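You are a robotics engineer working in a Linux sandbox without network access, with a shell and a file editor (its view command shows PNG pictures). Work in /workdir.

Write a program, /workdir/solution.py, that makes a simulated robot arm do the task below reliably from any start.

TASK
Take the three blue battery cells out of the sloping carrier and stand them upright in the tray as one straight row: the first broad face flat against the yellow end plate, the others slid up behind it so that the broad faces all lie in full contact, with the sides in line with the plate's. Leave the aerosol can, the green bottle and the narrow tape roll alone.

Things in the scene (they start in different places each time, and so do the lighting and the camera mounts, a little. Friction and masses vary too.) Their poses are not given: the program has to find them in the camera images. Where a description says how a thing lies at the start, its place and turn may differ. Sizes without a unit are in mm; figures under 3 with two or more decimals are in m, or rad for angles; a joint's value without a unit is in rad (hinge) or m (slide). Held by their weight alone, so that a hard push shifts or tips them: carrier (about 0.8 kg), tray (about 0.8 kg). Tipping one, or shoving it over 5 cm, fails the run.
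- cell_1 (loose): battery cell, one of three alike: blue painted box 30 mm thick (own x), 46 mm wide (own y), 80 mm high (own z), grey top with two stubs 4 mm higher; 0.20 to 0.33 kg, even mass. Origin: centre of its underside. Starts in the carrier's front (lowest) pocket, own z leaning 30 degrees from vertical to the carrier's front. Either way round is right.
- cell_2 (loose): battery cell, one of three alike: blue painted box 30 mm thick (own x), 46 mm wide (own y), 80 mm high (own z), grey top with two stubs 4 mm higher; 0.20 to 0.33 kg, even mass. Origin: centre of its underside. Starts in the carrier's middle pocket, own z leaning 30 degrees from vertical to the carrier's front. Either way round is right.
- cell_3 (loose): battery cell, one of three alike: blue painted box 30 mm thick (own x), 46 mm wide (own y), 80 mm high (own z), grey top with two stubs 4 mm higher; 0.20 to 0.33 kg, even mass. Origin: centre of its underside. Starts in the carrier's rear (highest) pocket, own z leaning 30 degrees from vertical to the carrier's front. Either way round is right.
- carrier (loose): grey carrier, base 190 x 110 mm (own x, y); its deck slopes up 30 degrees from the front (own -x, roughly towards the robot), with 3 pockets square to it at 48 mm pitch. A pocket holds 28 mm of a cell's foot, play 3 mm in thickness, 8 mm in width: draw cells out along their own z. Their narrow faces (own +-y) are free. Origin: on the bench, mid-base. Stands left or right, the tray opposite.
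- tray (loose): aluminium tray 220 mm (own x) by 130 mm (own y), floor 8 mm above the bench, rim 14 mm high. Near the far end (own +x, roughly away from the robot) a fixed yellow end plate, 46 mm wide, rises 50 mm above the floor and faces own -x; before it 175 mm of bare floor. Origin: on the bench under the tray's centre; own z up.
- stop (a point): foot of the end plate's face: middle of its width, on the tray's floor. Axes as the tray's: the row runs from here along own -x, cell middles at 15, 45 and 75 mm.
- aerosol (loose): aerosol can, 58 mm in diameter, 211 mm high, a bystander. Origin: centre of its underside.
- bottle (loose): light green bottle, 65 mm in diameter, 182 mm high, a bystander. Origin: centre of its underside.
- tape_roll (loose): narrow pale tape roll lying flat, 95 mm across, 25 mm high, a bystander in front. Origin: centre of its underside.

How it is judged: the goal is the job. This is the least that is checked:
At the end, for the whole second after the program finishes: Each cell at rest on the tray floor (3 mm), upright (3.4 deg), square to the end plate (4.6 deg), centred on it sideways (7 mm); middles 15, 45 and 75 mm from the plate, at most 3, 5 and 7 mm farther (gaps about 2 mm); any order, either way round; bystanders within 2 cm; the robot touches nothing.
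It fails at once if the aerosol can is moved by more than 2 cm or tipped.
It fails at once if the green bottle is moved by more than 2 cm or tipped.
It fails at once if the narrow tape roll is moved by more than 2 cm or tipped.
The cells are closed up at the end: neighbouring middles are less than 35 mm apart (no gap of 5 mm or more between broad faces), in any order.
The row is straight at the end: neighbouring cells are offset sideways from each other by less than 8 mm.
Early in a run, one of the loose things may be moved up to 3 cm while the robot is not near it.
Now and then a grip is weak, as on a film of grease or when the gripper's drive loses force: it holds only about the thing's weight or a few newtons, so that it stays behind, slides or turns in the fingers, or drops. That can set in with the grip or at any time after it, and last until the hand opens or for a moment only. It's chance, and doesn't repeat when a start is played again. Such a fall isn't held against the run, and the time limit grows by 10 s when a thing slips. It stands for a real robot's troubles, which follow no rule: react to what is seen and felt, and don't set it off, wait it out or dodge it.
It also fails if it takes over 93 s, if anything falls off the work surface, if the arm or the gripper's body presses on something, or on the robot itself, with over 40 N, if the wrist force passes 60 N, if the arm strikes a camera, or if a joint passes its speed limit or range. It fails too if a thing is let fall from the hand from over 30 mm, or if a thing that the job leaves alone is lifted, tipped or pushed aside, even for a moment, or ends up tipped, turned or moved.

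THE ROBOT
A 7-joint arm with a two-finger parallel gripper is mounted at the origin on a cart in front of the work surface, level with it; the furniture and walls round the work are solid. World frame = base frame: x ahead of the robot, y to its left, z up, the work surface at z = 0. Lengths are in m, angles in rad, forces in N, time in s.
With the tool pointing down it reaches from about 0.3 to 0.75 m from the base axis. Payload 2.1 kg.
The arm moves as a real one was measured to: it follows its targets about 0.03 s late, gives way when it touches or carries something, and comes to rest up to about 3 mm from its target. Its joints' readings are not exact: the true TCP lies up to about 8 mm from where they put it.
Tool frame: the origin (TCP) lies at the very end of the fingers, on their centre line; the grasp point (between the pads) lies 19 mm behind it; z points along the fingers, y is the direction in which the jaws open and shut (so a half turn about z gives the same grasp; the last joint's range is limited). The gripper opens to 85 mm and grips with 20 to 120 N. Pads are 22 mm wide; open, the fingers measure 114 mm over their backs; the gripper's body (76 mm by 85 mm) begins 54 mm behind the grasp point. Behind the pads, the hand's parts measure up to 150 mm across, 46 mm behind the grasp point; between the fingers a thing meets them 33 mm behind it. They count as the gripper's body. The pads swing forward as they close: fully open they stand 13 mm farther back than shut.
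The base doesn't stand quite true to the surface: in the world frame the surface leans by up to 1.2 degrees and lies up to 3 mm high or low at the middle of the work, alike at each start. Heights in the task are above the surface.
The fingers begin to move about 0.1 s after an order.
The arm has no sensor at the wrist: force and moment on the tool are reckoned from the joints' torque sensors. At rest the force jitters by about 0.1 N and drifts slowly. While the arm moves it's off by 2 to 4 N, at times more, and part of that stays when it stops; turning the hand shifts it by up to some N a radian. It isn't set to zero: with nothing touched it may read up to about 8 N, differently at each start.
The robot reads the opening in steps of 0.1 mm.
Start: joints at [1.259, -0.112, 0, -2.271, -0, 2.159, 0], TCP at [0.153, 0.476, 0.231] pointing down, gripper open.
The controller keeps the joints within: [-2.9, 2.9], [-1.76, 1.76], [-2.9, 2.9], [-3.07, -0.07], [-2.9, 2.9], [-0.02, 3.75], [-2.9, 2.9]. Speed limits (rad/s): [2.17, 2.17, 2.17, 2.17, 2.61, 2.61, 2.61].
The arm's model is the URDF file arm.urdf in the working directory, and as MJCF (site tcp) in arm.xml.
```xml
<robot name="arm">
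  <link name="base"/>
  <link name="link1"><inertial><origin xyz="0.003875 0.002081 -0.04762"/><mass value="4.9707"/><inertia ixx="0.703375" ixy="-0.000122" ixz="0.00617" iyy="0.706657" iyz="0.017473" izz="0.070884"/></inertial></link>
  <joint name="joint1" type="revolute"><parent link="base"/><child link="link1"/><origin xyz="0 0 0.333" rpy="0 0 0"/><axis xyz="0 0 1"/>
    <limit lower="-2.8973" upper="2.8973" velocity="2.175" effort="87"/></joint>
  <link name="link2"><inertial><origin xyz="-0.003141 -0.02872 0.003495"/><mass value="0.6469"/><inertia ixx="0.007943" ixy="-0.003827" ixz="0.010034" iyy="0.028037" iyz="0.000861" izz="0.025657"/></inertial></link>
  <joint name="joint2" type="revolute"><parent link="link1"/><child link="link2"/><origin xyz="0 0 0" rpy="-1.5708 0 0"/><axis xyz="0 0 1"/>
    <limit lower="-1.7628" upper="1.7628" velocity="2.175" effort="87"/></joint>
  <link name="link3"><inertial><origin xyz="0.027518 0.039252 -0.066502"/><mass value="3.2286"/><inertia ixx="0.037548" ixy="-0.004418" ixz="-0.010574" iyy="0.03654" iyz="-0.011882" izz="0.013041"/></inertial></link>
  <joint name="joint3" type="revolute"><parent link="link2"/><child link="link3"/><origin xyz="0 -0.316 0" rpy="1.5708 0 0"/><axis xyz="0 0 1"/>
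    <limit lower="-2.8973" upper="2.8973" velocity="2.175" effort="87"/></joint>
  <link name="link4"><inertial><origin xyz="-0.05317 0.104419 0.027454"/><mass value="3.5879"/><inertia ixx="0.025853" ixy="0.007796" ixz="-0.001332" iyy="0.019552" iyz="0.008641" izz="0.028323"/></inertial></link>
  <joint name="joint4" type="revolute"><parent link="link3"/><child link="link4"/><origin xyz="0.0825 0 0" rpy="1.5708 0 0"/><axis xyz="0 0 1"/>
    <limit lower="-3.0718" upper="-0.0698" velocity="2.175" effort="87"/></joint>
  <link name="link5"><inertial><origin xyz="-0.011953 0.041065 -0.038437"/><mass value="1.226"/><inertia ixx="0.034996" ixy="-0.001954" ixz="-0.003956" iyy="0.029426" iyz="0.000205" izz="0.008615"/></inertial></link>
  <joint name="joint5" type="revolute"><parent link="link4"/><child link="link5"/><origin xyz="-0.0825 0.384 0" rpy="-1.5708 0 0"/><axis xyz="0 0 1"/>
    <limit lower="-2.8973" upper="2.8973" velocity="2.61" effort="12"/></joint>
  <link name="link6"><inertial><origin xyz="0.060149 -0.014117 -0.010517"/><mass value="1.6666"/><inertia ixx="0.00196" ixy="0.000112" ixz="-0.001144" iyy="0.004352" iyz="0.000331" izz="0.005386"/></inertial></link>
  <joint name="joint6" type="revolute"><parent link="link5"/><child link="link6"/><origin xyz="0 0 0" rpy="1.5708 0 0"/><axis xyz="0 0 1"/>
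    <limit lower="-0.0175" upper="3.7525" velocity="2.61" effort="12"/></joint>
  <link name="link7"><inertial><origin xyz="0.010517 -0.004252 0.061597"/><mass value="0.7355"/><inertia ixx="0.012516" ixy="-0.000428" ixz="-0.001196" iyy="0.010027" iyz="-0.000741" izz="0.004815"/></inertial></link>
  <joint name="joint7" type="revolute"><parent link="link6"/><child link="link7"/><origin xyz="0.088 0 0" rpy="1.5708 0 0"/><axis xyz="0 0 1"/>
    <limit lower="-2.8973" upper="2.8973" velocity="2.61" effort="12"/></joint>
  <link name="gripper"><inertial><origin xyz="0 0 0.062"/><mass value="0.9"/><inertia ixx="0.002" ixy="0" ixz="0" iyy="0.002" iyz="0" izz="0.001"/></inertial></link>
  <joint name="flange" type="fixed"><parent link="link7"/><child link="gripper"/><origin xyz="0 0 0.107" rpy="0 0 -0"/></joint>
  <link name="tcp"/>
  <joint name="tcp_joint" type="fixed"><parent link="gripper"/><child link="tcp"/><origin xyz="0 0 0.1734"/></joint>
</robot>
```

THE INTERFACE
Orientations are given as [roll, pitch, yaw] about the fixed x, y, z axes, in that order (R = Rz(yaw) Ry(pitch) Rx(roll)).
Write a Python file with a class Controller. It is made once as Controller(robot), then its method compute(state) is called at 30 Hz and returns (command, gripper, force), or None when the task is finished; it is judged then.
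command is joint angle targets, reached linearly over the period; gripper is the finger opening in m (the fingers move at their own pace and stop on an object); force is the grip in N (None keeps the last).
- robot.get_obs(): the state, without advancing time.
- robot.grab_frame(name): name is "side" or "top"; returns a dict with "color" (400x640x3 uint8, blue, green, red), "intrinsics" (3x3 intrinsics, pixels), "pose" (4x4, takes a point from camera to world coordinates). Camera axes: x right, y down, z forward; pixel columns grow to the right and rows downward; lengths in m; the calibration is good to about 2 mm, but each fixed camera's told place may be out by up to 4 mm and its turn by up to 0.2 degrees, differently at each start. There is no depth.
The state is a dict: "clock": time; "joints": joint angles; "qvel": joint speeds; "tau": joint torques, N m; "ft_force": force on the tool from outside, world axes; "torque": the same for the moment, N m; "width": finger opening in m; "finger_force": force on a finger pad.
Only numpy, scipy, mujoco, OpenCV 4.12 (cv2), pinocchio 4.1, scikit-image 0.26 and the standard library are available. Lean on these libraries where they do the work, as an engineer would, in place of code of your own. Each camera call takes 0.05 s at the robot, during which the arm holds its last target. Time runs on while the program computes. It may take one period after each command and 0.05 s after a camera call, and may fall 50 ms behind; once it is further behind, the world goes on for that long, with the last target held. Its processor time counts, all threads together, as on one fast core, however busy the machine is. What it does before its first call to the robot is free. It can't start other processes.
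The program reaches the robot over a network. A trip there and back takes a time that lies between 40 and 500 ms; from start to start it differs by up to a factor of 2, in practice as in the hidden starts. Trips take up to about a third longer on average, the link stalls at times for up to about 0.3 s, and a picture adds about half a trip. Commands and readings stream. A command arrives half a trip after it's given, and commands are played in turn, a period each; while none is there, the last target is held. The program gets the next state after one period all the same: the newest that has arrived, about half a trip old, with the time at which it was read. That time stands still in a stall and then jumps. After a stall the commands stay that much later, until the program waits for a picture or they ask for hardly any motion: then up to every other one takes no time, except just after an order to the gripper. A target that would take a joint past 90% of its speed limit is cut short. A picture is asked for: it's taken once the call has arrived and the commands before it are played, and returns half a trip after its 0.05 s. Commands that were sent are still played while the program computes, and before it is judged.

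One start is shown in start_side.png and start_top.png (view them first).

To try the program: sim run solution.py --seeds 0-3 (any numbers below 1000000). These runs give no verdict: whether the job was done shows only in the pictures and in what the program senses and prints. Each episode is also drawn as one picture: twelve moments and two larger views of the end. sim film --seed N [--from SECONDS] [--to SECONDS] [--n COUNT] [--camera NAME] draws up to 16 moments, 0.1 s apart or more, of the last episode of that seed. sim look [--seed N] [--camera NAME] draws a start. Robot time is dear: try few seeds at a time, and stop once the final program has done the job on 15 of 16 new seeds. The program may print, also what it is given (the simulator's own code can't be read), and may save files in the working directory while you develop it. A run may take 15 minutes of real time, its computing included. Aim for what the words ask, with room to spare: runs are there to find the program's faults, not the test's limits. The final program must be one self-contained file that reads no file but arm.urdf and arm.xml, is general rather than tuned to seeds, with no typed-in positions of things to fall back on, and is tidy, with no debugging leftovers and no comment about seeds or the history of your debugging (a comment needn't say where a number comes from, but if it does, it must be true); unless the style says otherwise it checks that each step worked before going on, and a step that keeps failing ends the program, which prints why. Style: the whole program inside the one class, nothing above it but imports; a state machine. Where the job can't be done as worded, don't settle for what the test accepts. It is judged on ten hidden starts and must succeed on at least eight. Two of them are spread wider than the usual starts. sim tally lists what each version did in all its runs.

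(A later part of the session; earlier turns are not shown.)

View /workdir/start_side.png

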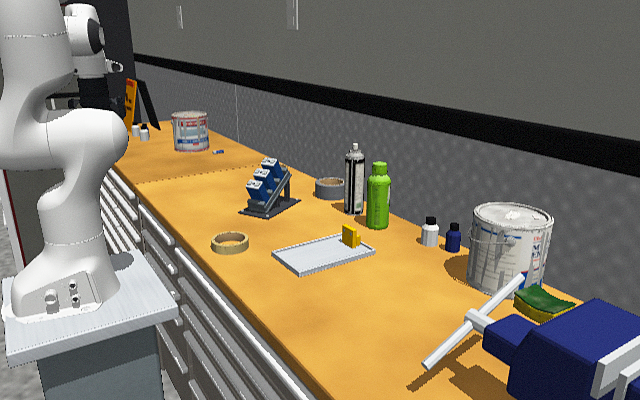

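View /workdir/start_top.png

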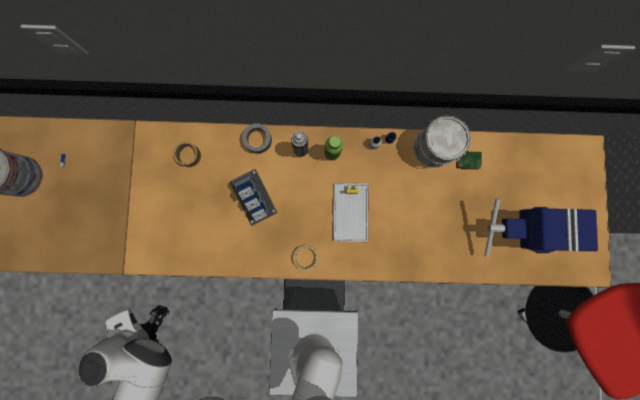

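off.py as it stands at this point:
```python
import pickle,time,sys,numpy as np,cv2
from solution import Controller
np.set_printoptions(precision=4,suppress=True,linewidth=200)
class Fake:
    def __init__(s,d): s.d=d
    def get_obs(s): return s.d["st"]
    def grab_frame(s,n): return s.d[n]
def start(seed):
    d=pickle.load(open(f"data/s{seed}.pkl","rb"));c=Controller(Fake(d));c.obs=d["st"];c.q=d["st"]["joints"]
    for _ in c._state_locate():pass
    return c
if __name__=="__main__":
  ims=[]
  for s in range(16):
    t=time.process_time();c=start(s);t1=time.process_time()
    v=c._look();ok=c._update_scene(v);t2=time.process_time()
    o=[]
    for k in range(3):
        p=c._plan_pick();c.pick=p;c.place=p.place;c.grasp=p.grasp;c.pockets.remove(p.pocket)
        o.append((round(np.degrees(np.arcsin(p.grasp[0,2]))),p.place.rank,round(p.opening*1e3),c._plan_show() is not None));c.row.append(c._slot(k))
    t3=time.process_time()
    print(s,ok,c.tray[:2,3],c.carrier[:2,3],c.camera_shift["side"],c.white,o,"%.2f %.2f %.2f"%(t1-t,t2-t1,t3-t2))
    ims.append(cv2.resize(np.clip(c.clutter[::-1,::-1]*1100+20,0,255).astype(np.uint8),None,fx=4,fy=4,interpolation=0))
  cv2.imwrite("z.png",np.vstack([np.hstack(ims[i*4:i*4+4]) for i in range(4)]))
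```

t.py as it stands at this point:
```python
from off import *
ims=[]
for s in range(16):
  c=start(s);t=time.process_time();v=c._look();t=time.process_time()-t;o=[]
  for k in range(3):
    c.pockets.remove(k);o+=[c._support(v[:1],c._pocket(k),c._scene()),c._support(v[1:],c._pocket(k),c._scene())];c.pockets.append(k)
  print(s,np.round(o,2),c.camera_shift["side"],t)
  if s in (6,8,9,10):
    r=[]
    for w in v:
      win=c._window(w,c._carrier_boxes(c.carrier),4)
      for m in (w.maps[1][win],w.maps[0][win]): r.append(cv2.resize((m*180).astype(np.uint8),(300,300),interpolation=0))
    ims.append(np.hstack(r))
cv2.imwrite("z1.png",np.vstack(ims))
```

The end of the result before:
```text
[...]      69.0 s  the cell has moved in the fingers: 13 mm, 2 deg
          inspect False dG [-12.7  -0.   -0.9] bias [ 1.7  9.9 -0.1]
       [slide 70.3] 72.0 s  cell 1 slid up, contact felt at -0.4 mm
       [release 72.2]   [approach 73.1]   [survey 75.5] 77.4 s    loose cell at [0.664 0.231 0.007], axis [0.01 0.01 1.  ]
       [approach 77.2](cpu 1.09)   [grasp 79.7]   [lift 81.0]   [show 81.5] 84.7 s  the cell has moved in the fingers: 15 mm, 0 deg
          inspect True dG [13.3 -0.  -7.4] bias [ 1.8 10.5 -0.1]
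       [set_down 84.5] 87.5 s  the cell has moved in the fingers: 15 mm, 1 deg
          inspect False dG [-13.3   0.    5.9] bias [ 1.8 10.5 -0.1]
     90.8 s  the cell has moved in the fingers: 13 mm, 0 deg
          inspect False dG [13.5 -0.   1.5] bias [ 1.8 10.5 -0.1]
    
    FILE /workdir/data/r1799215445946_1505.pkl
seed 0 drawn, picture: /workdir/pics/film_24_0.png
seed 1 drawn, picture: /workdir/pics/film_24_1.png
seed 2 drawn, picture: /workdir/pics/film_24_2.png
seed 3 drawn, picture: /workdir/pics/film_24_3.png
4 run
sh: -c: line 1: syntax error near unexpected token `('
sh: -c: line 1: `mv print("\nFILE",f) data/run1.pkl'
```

```bash
cd /workdir; ls -la data | grep -v " s[0-9]"; cat > rep.py <<'E'
from off import *
class Play:
    def __init__(s,fr): s.fr=list(fr)
    def grab_frame(s,n):
        n_,f,s.o=s.fr.pop(0);f=dict(f)
        if f["color"].ndim<3: f["color"]=cv2.imdecode(f["color"],1)
        return f
    def get_obs(s): return s.o
def snaps(seed):
    d=pickle.load(open(f"data/run{seed}.pkl","rb"))
    import zlib
    for n,k,b in d["snaps"]:
        fr=d["fr"][n-k:n];c=Controller(Play(fr))
        try:b=zlib.decompress(b)
        except Exception:pass
        c.__dict__.update(pickle.loads(b))
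        yield c,[f[0] for f in fr]
def overlay(c,v,boxes,around,m=14,size=380):
    win=c._window(v,around,m);h,w=v.image[win].shape[:2];S=size/max(h,w)
    im=v.image[win].copy();im[~v.free[win]]=im[~v.free[win]]*.6+(60,0,60)
    im=cv2.resize(im.clip(0,255).astype(np.uint8),None,fx=S,fy=S,interpolation=cv2.INTER_CUBIC)
    for p,paint in boxes:
        u=((c._project(v,p[:8])-(win[1].start,win[0].start)+.5)*S-.5).round().astype(np.int32)
        for f in c.FACES:
            if (p[f].mean(0)-p[:8].mean(0))@(v.pose[:3,3]-p[f].mean(0))>0: cv2.polylines(im,[u[f]],True,(0,0,255),1)
    o=np.zeros((size,size,3),np.uint8);o[:im.shape[0],:im.shape[1]]=im[:size,:size];return o
def grid(ims,n):
    ims=ims+[ims[0]*0]*(-len(ims)%n)
    cv2.imwrite("z.png",np.vstack([np.hstack(ims[i:i+n]) for i in range(0,len(ims),n)]))
E
cat > t.py <<'E'
from rep import *
ims=[]
for seed in (0,2,3):
  for i,(c,names) in enumerate(snaps(seed)):
    if i in(0,1):continue
    if i>4:break
    v=c._look(names)
    if c.state in("show","set_down"):
        if c.state=="show":c._track_tray(v)
        c._inspect_held(v,c.state=="show");cell=c._tool(measured=True)@np.linalg.inv(c.grasp)
        b=c._cells([cell])[1:2]
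        ims+=[overlay(c,w,b+c._tray_boxes(c.tray)[:2],b) for w in v]
    else:
        print(c._update_scene(v));b=c._cells(c.row+c.loose)[1::3] or c._cells([c._slot(0)])
        ims+=[overlay(c,w,b+c._tray_boxes(c.tray)[:2],b) for w in v]
grid(ims,5)
E
python t.py
```

View /workdir/z.png

```text
total 267500
drwxr-xr-x 2 agent agent     4096 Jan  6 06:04 .
drwxr-xr-x 4 agent agent     4096 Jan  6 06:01 ..
-rw-r--r-- 1 agent agent 16214017 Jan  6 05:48 probe0.pkl
-rw-r--r-- 1 agent agent 16221427 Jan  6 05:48 probe1.pkl
-rw-r--r-- 1 agent agent 67108864 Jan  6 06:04 r1799215469767_1503.pkl
-rw-r--r-- 1 agent agent 45946871 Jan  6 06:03 run0.pkl
-rw-r--r-- 1 agent agent 36652780 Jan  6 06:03 run2.pkl
-rw-r--r-- 1 agent agent 54860186 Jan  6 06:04 run3.pkl
  8.0 s  the tray lies 17 mm from where it was expected
 17.4 s    loose cell at [ 0.675 -0.208  0.01 ], axis [0.01 0.01 1.  ]
True
 16.7 s    loose cell at [ 0.608 -0.17   0.011], axis [0.01 0.01 1.  ]
True
False
```

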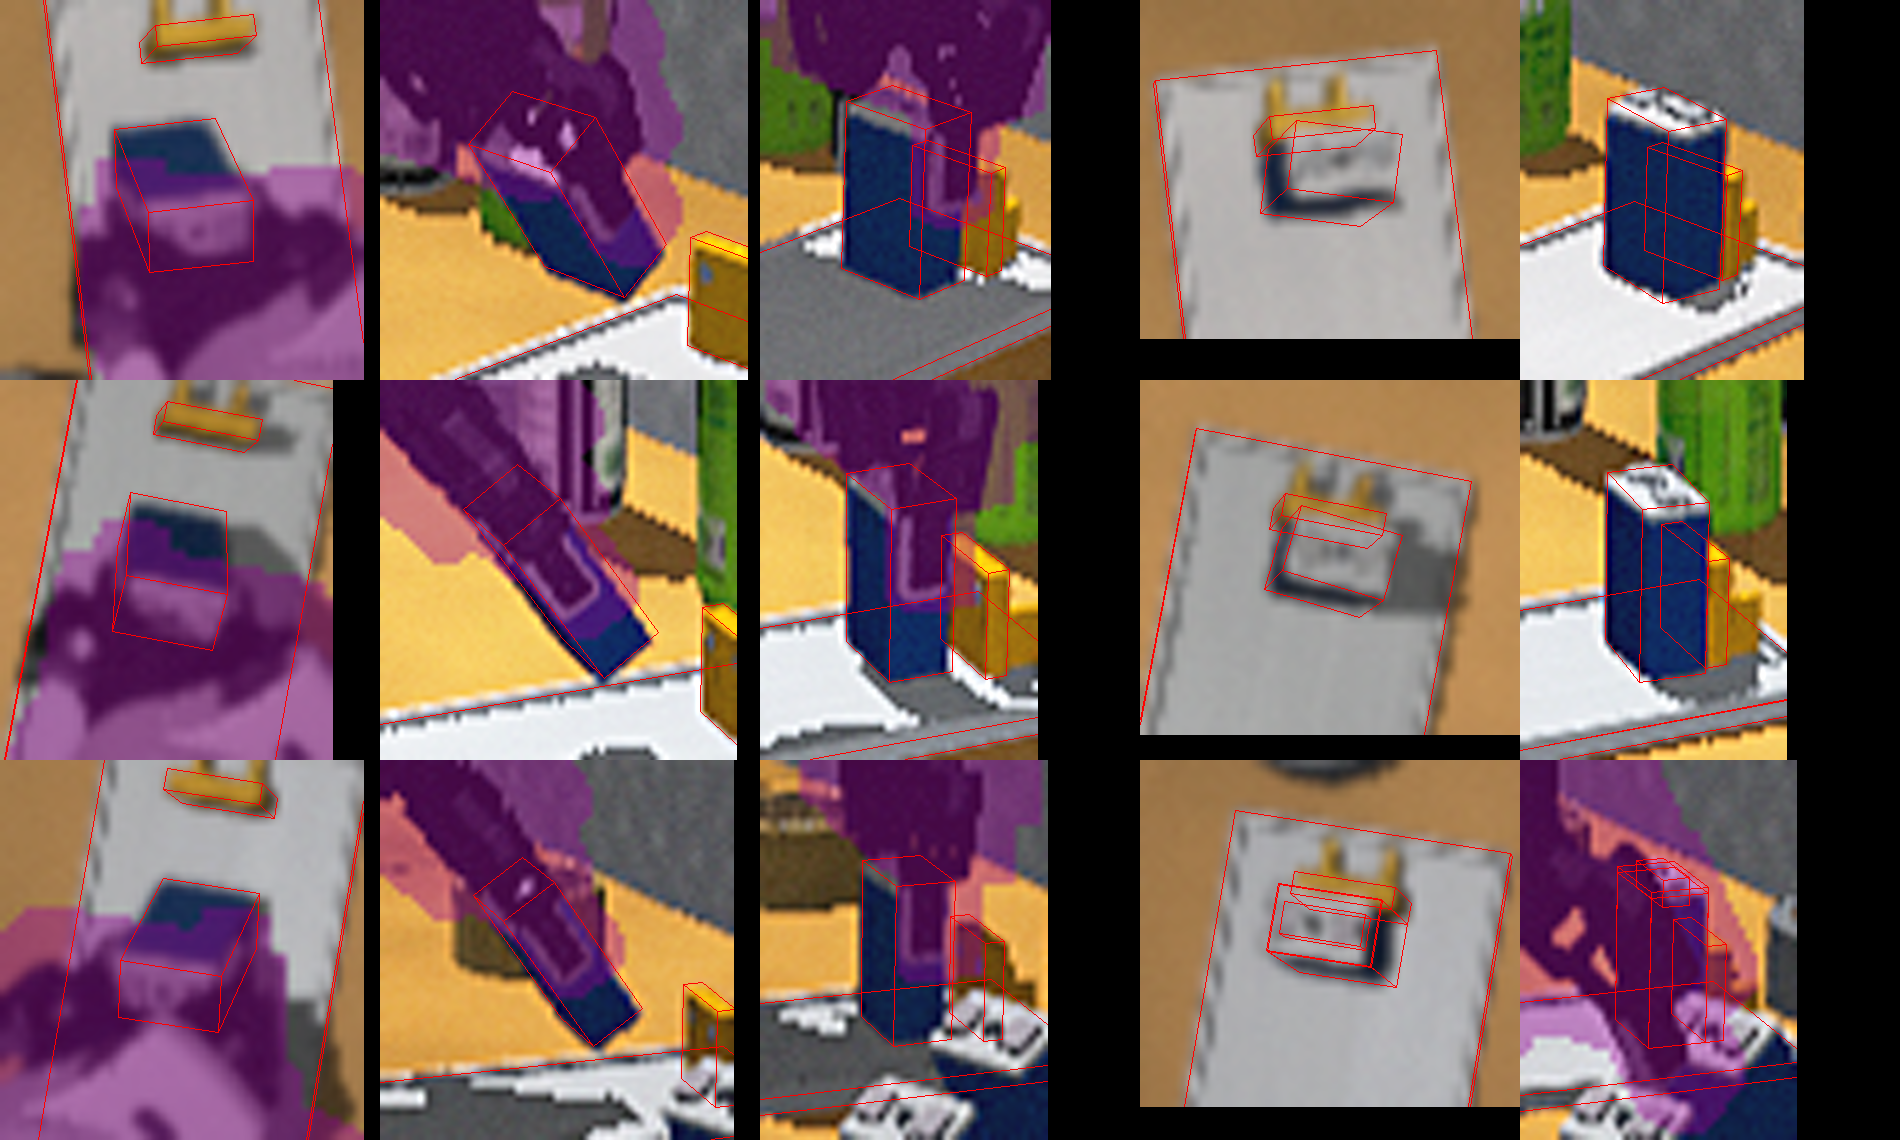

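```bash
cd /workdir; rm data/r17* data/probe*; cat > t.py <<'E'
from rep import *
ims=[]
for seed in (0,2,3):
  d=pickle.load(open(f"data/run{seed}.pkl","rb"))
  for i,(c,names) in enumerate(snaps(seed)):
    if i in(0,):continue
    if i>3:break
    ob=[f[2] for f in c.robot.fr]
    print(seed,c.state,c.q.round(2),[(round(o["clock"],2),((c._tool(o["joints"])-c._tool())[:3,3]*1e3).round(1),abs(o["qvel"]).max().round(3)) for o in ob])
    v=c._look(names)
    if c.state=="show": c._track_tray(v);c._inspect_held(v,True)
    for w in v:
        w.free[:]=True
        h=c._placed(c._hand_model(c.obs["width"]),c._tool(measured=True));w.image=255*(w.image/255)**.6
        ims.append(overlay(c,w,h,h[:4],6))
grid(ims,5)
d=pickle.load(open(f"data/run2.pkl","rb"))
for i,l in enumerate(d["log"]):
    if l["state"] in("slide","close_up") and i%3==0 and (l["clock"]<14 or 46<l["clock"]<49 or l["clock"]>68): print(l["state"],"%.2f"%l["clock"],(l["pc"]@l["ax"]*1e3).round(1),((l["pm"]-l["pc"])@l["ax"]*1e3).round(1),(l["ft_force"]@l["ax"]).round(1))
E
python t.py
```

View /workdir/z.png

```text
0 approach [ 0.65  0.01 -0.12 -2.54 -1.03  2.68  1.78] [(2.24, array([-0.6,  0.3, -0.7]), np.float64(0.001)), (2.37, array([-0.6,  0.3, -0.7]), np.float64(0.001))]
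0 show [-0.98  0.45  0.7  -2.28  0.56  3.17 -1.08] [(7.88, array([-1. ,  0.4, -1.5]), np.float64(0.001)), (8.01, array([-1. ,  0.4, -1.5]), np.float64(0.001))]
  8.0 s  the tray lies 17 mm from where it was expected
0 set_down [-0.31  0.68 -0.01 -1.59 -0.01  2.27 -0.42] [(10.35, array([-0.3,  0.3, -1.7]), np.float64(0.004))]
2 approach [ 0.66  0.   -0.15 -2.58 -1.17  2.89  1.57] [(2.19, array([-0.7,  0. , -0.4]), np.float64(0.001)), (2.3, array([-0.7,  0. , -0.4]), np.float64(0.001))]
2 show [-0.39  0.24  0.11 -2.6  -0.    3.42 -0.07] [(7.96, array([-1.1,  0.7, -2.2]), np.float64(0.001)), (8.07, array([-1.1,  0.7, -2.2]), np.float64(0.002))]
2 set_down [-0.27  0.47 -0.01 -1.95 -0.01  2.41 -0.05] [(10.49, array([-0.5, -0. , -2. ]), np.float64(0.004))]
3 approach [-0.78 -0.34  0.41 -2.88  1.28  2.7  -1.8 ] [(3.38, array([ 0.1, -0.1, -0.4]), np.float64(0.001)), (3.49, array([ 0.1, -0.1, -0.4]), np.float64(0.001))]
3 show [ 1.06  0.45 -0.7  -2.24 -0.74  3.04  1.37] [(9.28, array([-1.1, -0.2, -2.2]), np.float64(0.001)), (9.38, array([-1.1, -0.2, -2.2]), np.float64(0.001))]
3 set_down [ 0.35  0.68  0.   -1.61 -0.01  2.27  0.52] [(11.32, array([-0.4, -0.3, -2.1]), np.float64(0.001))]
slide 11.22 [615.4 -29.8  60.1] [-1.1 -0.1 -0.6] [-1.2 -3.5 -4.1]
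slide 11.32 [615.4 -29.8  61.9] [-1.1 -0.1 -2.3] [-1.4 -3.5 -4.1]
slide 11.43 [615.5 -29.8  62. ] [-1.2 -0.1 -2.4] [-1.1 -3.7 -6.6]
slide 11.53 [616.6 -29.8  62. ] [-2.2 -0.1 -2.4] [-1.1 -3.6 -6.8]
slide 11.62 [618.  -29.8  62. ] [-3.3 -0.1 -2.1] [-1.  -3.2 -7.3]
slide 11.72 [619.4 -29.8  62. ] [-3.2 -0.2 -1.4] [-0.7 -3.9 -6.6]
slide 11.82 [620.8 -29.8  62. ] [-2.9 -0.3 -1.6] [-0.3 -3.7 -6.4]
slide 11.93 [622.2 -29.8  62. ] [-3.  -0.4 -2.1] [-0.5 -3.6 -6.3]
slide 12.03 [623.6 -29.8  62. ] [-2.9 -0.5 -2. ] [-0.  -3.5 -6.3]
slide 12.12 [625.  -29.8  62. ] [-3.  -0.5 -1.8] [-0.2 -3.3 -6.7]
slide 12.22 [626.4 -29.8  62. ] [-3.  -0.6 -1.8] [-0.2 -3.3 -6.7]
slide 12.32 [627.8 -29.8  62. ] [-3.  -0.7 -1.9] [-0.1 -3.5 -6.7]
slide 12.43 [629.2 -29.8  62. ] [-3.  -0.8 -1.9] [-0.1 -3.3 -6.6]
slide 12.53 [630.6 -29.8  62. ] [-3.  -0.8 -1.9] [ 0.1 -3.5 -6.5]
slide 12.62 [632.  -29.8  62. ] [-3.1 -0.8 -1.8] [-0.3 -3.4 -6.6]
slide 12.72 [633.4 -29.8  62. ] [-3.  -0.8 -1.9] [-0.2 -3.9 -6.3]
slide 12.82 [634.8 -29.8  62. ] [-3.  -0.8 -1.9] [-1.1 -3.8 -6.1]
slide 12.93 [636.2 -29.8  62. ] [-3.  -0.8 -1.9] [-2.5 -4.1 -5.2]
slide 13.03 [636.6 -29.8  62. ] [-3.4 -0.8 -2.1] [-3.2 -3.7 -5.7]
slide 13.12 [636.2 -29.8  61.5] [-2.3 -0.8 -1.7] [-2.7 -3.8 -5.7]
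slide 13.22 [634.8 -29.8  60.1] [-0.8 -0.8 -0.3] [-2.8 -4.  -5.3]
slide 46.33 [584.2 -34.9  58.1] [-1.1  0.2  2.1] [-3.  -2.4  2.1]
slide 46.42 [584.1 -35.   61.9] [-0.8  0.3 -1.8] [-2.9 -2.2  2.1]
slide 46.52 [584.1 -35.   62.5] [-0.7  0.3 -2.2] [-1.6 -2.2 -4.3]
slide 46.62 [584.8 -35.   62.5] [-1.4  0.3 -2.1] [-1.8 -2.3 -5.3]
slide 46.73 [586.2 -35.   62.5] [-2.8  0.3 -2.1] [-1.7 -2.1 -5.7]
slide 46.83 [587.6 -35.   62.5] [-3.5  0.2 -1.6] [-1.7 -2.3 -5.8]
slide 46.92 [589.  -35.   62.5] [-3.3  0.1 -1.2] [-1.1 -2.5 -5.4]
slide 47.02 [590.4 -35.   62.5] [-3.3 -0.  -1.5] [-1.1 -2.6 -5.9]
slide 47.12 [591.8 -35.   62.5] [-3.2 -0.1 -1.7] [-1.4 -2.9 -6.1]
slide 47.23 [593.2 -35.   62.5] [-3.2 -0.2 -1.6] [-1.8 -2.8 -6.1]
slide 47.33 [594.6 -35.   62.5] [-3.3 -0.3 -1.5] [-1.3 -3.2 -5.7]
slide 47.42 [596.  -35.   62.5] [-3.4 -0.4 -1.5] [-1.2 -3.3 -5.6]
slide 47.52 [597.4 -35.   62.5] [-3.3 -0.5 -1.6] [-1.6 -3.5 -5.6]
slide 47.62 [598.8 -35.   62.5] [-3.3 -0.6 -1.6] [-1.4 -3.3 -5.9]
slide 47.73 [600.2 -35.   62.5] [-3.3 -0.5 -1.6] [-1.4 -3.3 -5.7]
slide 47.83 [601.6 -35.   62.5] [-3.3 -0.6 -1.6] [-1.5 -3.2 -5.6]
slide 47.92 [603.  -35.   62.5] [-3.3 -0.6 -1.6] [-1.5 -2.3 -5.6]
slide 48.02 [604.4 -35.   62.5] [-3.3 -0.6 -1.6] [-0.8 -2.5 -5.6]
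slide 48.12 [605.8 -35.   62.5] [-3.6 -0.6 -1.7] [-1.2 -2.2 -5.8]
slide 48.23 [607.2 -35.   62.5] [-3.6 -0.5 -1.7] [-1.  -2.5 -5.7]
slide 48.33 [608.2 -35.   62.5] [-3.3 -0.6 -1.7] [-2.4 -2.2 -4.8]
slide 48.42 [608.3 -35.   62.5] [-3.4 -0.6 -1.9] [-3.1 -2.5 -5. ]
slide 48.52 [608.2 -35.   62.4] [-3.1 -0.6 -1.8] [-3.  -2.6 -4.9]
slide 48.62 [606.7 -35.   61.1] [-1.5 -0.6 -0.5] [-3.2 -2.6 -5.3]
close_up 68.02 [533.6 -35.6  41.2] [-2.5  0.6 11. ] [-2.2 -1.9 -4.6]
close_up 68.12 [533.6 -35.6  35.9] [-1.8  0.6  3.9] [-1.8 -1.9 -4. ]
close_up 68.22 [533.6 -35.6  35.8] [-1.3  0.4 -2.4] [-2.3 -2.4 -4.8]
close_up 68.32 [533.7 -35.6  35.8] [-0.4  0.5 -1.4] [-1.9 -2.3 -3.4]
close_up 68.42 [534.7 -35.6  35.8] [-0.6  0.4  0.2] [-1.7 -2.2 -3.6]
close_up 68.52 [536.1 -35.6  35.8] [-2.2  0.4 -0.1] [-1.6 -2.1 -4.2]
close_up 68.62 [537.5 -35.6  35.8] [-2.6  0.4  0.3] [-1.7 -1.9 -3.8]
close_up 68.72 [538.9 -35.6  35.8] [-2.3  0.3  0.7] [-1.9 -1.8 -3.1]
close_up 68.82 [540.3 -35.6  35.8] [-2.3  0.3  0.7] [-2.1 -1.7 -3.5]
close_up 68.92 [541.7 -35.6  35.8] [-2.4  0.3  0.6] [-1.8 -2.2 -3.4]
close_up 69.02 [543.1 -35.6  35.8] [-2.4  0.2  0.5] [-1.5 -2.6 -3.6]
close_up 69.12 [544.5 -35.6  35.8] [-2.4  0.2  0.6] [-1.2 -2.8 -3.6]
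close_up 69.22 [545.9 -35.6  35.8] [-2.4  0.2  0.6] [-1.4 -2.2 -4. ]
close_up 69.31 [547.3 -35.6  35.8] [-2.5  0.2  0.6] [-1.8 -2.4 -3.8]
close_up 69.42 [548.7 -35.6  35.8] [-2.4  0.2  0.6] [-2.2 -2.9 -3.4]
close_up 69.52 [550.1 -35.6  35.8] [-2.4  0.2  0.6] [-2.7 -2.7 -3. ]
close_up 69.62 [551.5 -35.6  35.8] [-2.4  0.2  0.6] [-2.7 -2.8 -3.6]
close_up 69.67 [552.9 -35.6  35.7] [-3.1  0.2  0.6] [-2.9 -2.8 -3.3]
close_up 69.82 [554.3 -35.6  35.7] [-2.7  0.2  0.5] [-2.9 -3.1 -3.1]
close_up 69.92 [555.7 -35.6  35.7] [-3.1  0.2  0.5] [-3.4 -3.1 -3.2]
close_up 70.02 [557.1 -35.6  35.7] [-2.9  0.2  0.6] [-3.1 -3.2 -3. ]
close_up 70.12 [558.5 -35.6  35.7] [-3.1  0.2  0.5] [-5.2 -3.1 -1.7]
close_up 70.21 [559.9 -35.6  35.7] [-4.   0.2  0.5] [-5.5 -3.2 -2.1]
close_up 70.32 [560.4 -35.6  35.7] [-4.1  0.2  0.5] [-7.7 -3.1 -0.7]
close_up 70.42 [559.4 -35.6  35.7] [-2.2  0.2  0.5] [-7.6 -2.9 -0.6]
close_up 70.52 [551.3 -35.6  35.7] [6.3 0.2 0.5] [-5.8 -3.  -0.6]
close_up 70.61 [540.4 -35.6  35.9] [14.7  0.5 -0.8] [ 0.2 -3.2 -2.6]
close_up 70.72 [534.  -35.6  40.6] [ 8.9  0.5 -7. ] [-2.4 -3.6 -3.4]
close_up 70.82 [533.5 -35.7  51.1] [ -0.7   0.5 -14.3] [-4.6 -3.2 -3.8]
close_up 70.92 [533.3 -35.9  62.1] [  0.3   0.  -13.1] [-2.7 -2.8 -2. ]
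close_up 71.01 [533.2 -36.   72.2] [  2.6  -0.1 -11. ] [-1.2 -4.  -3. ]
close_up 71.12 [533.1 -36.   75.7] [ 1.9 -0.3 -2.8] [-1.6 -2.8 -4.5]
```

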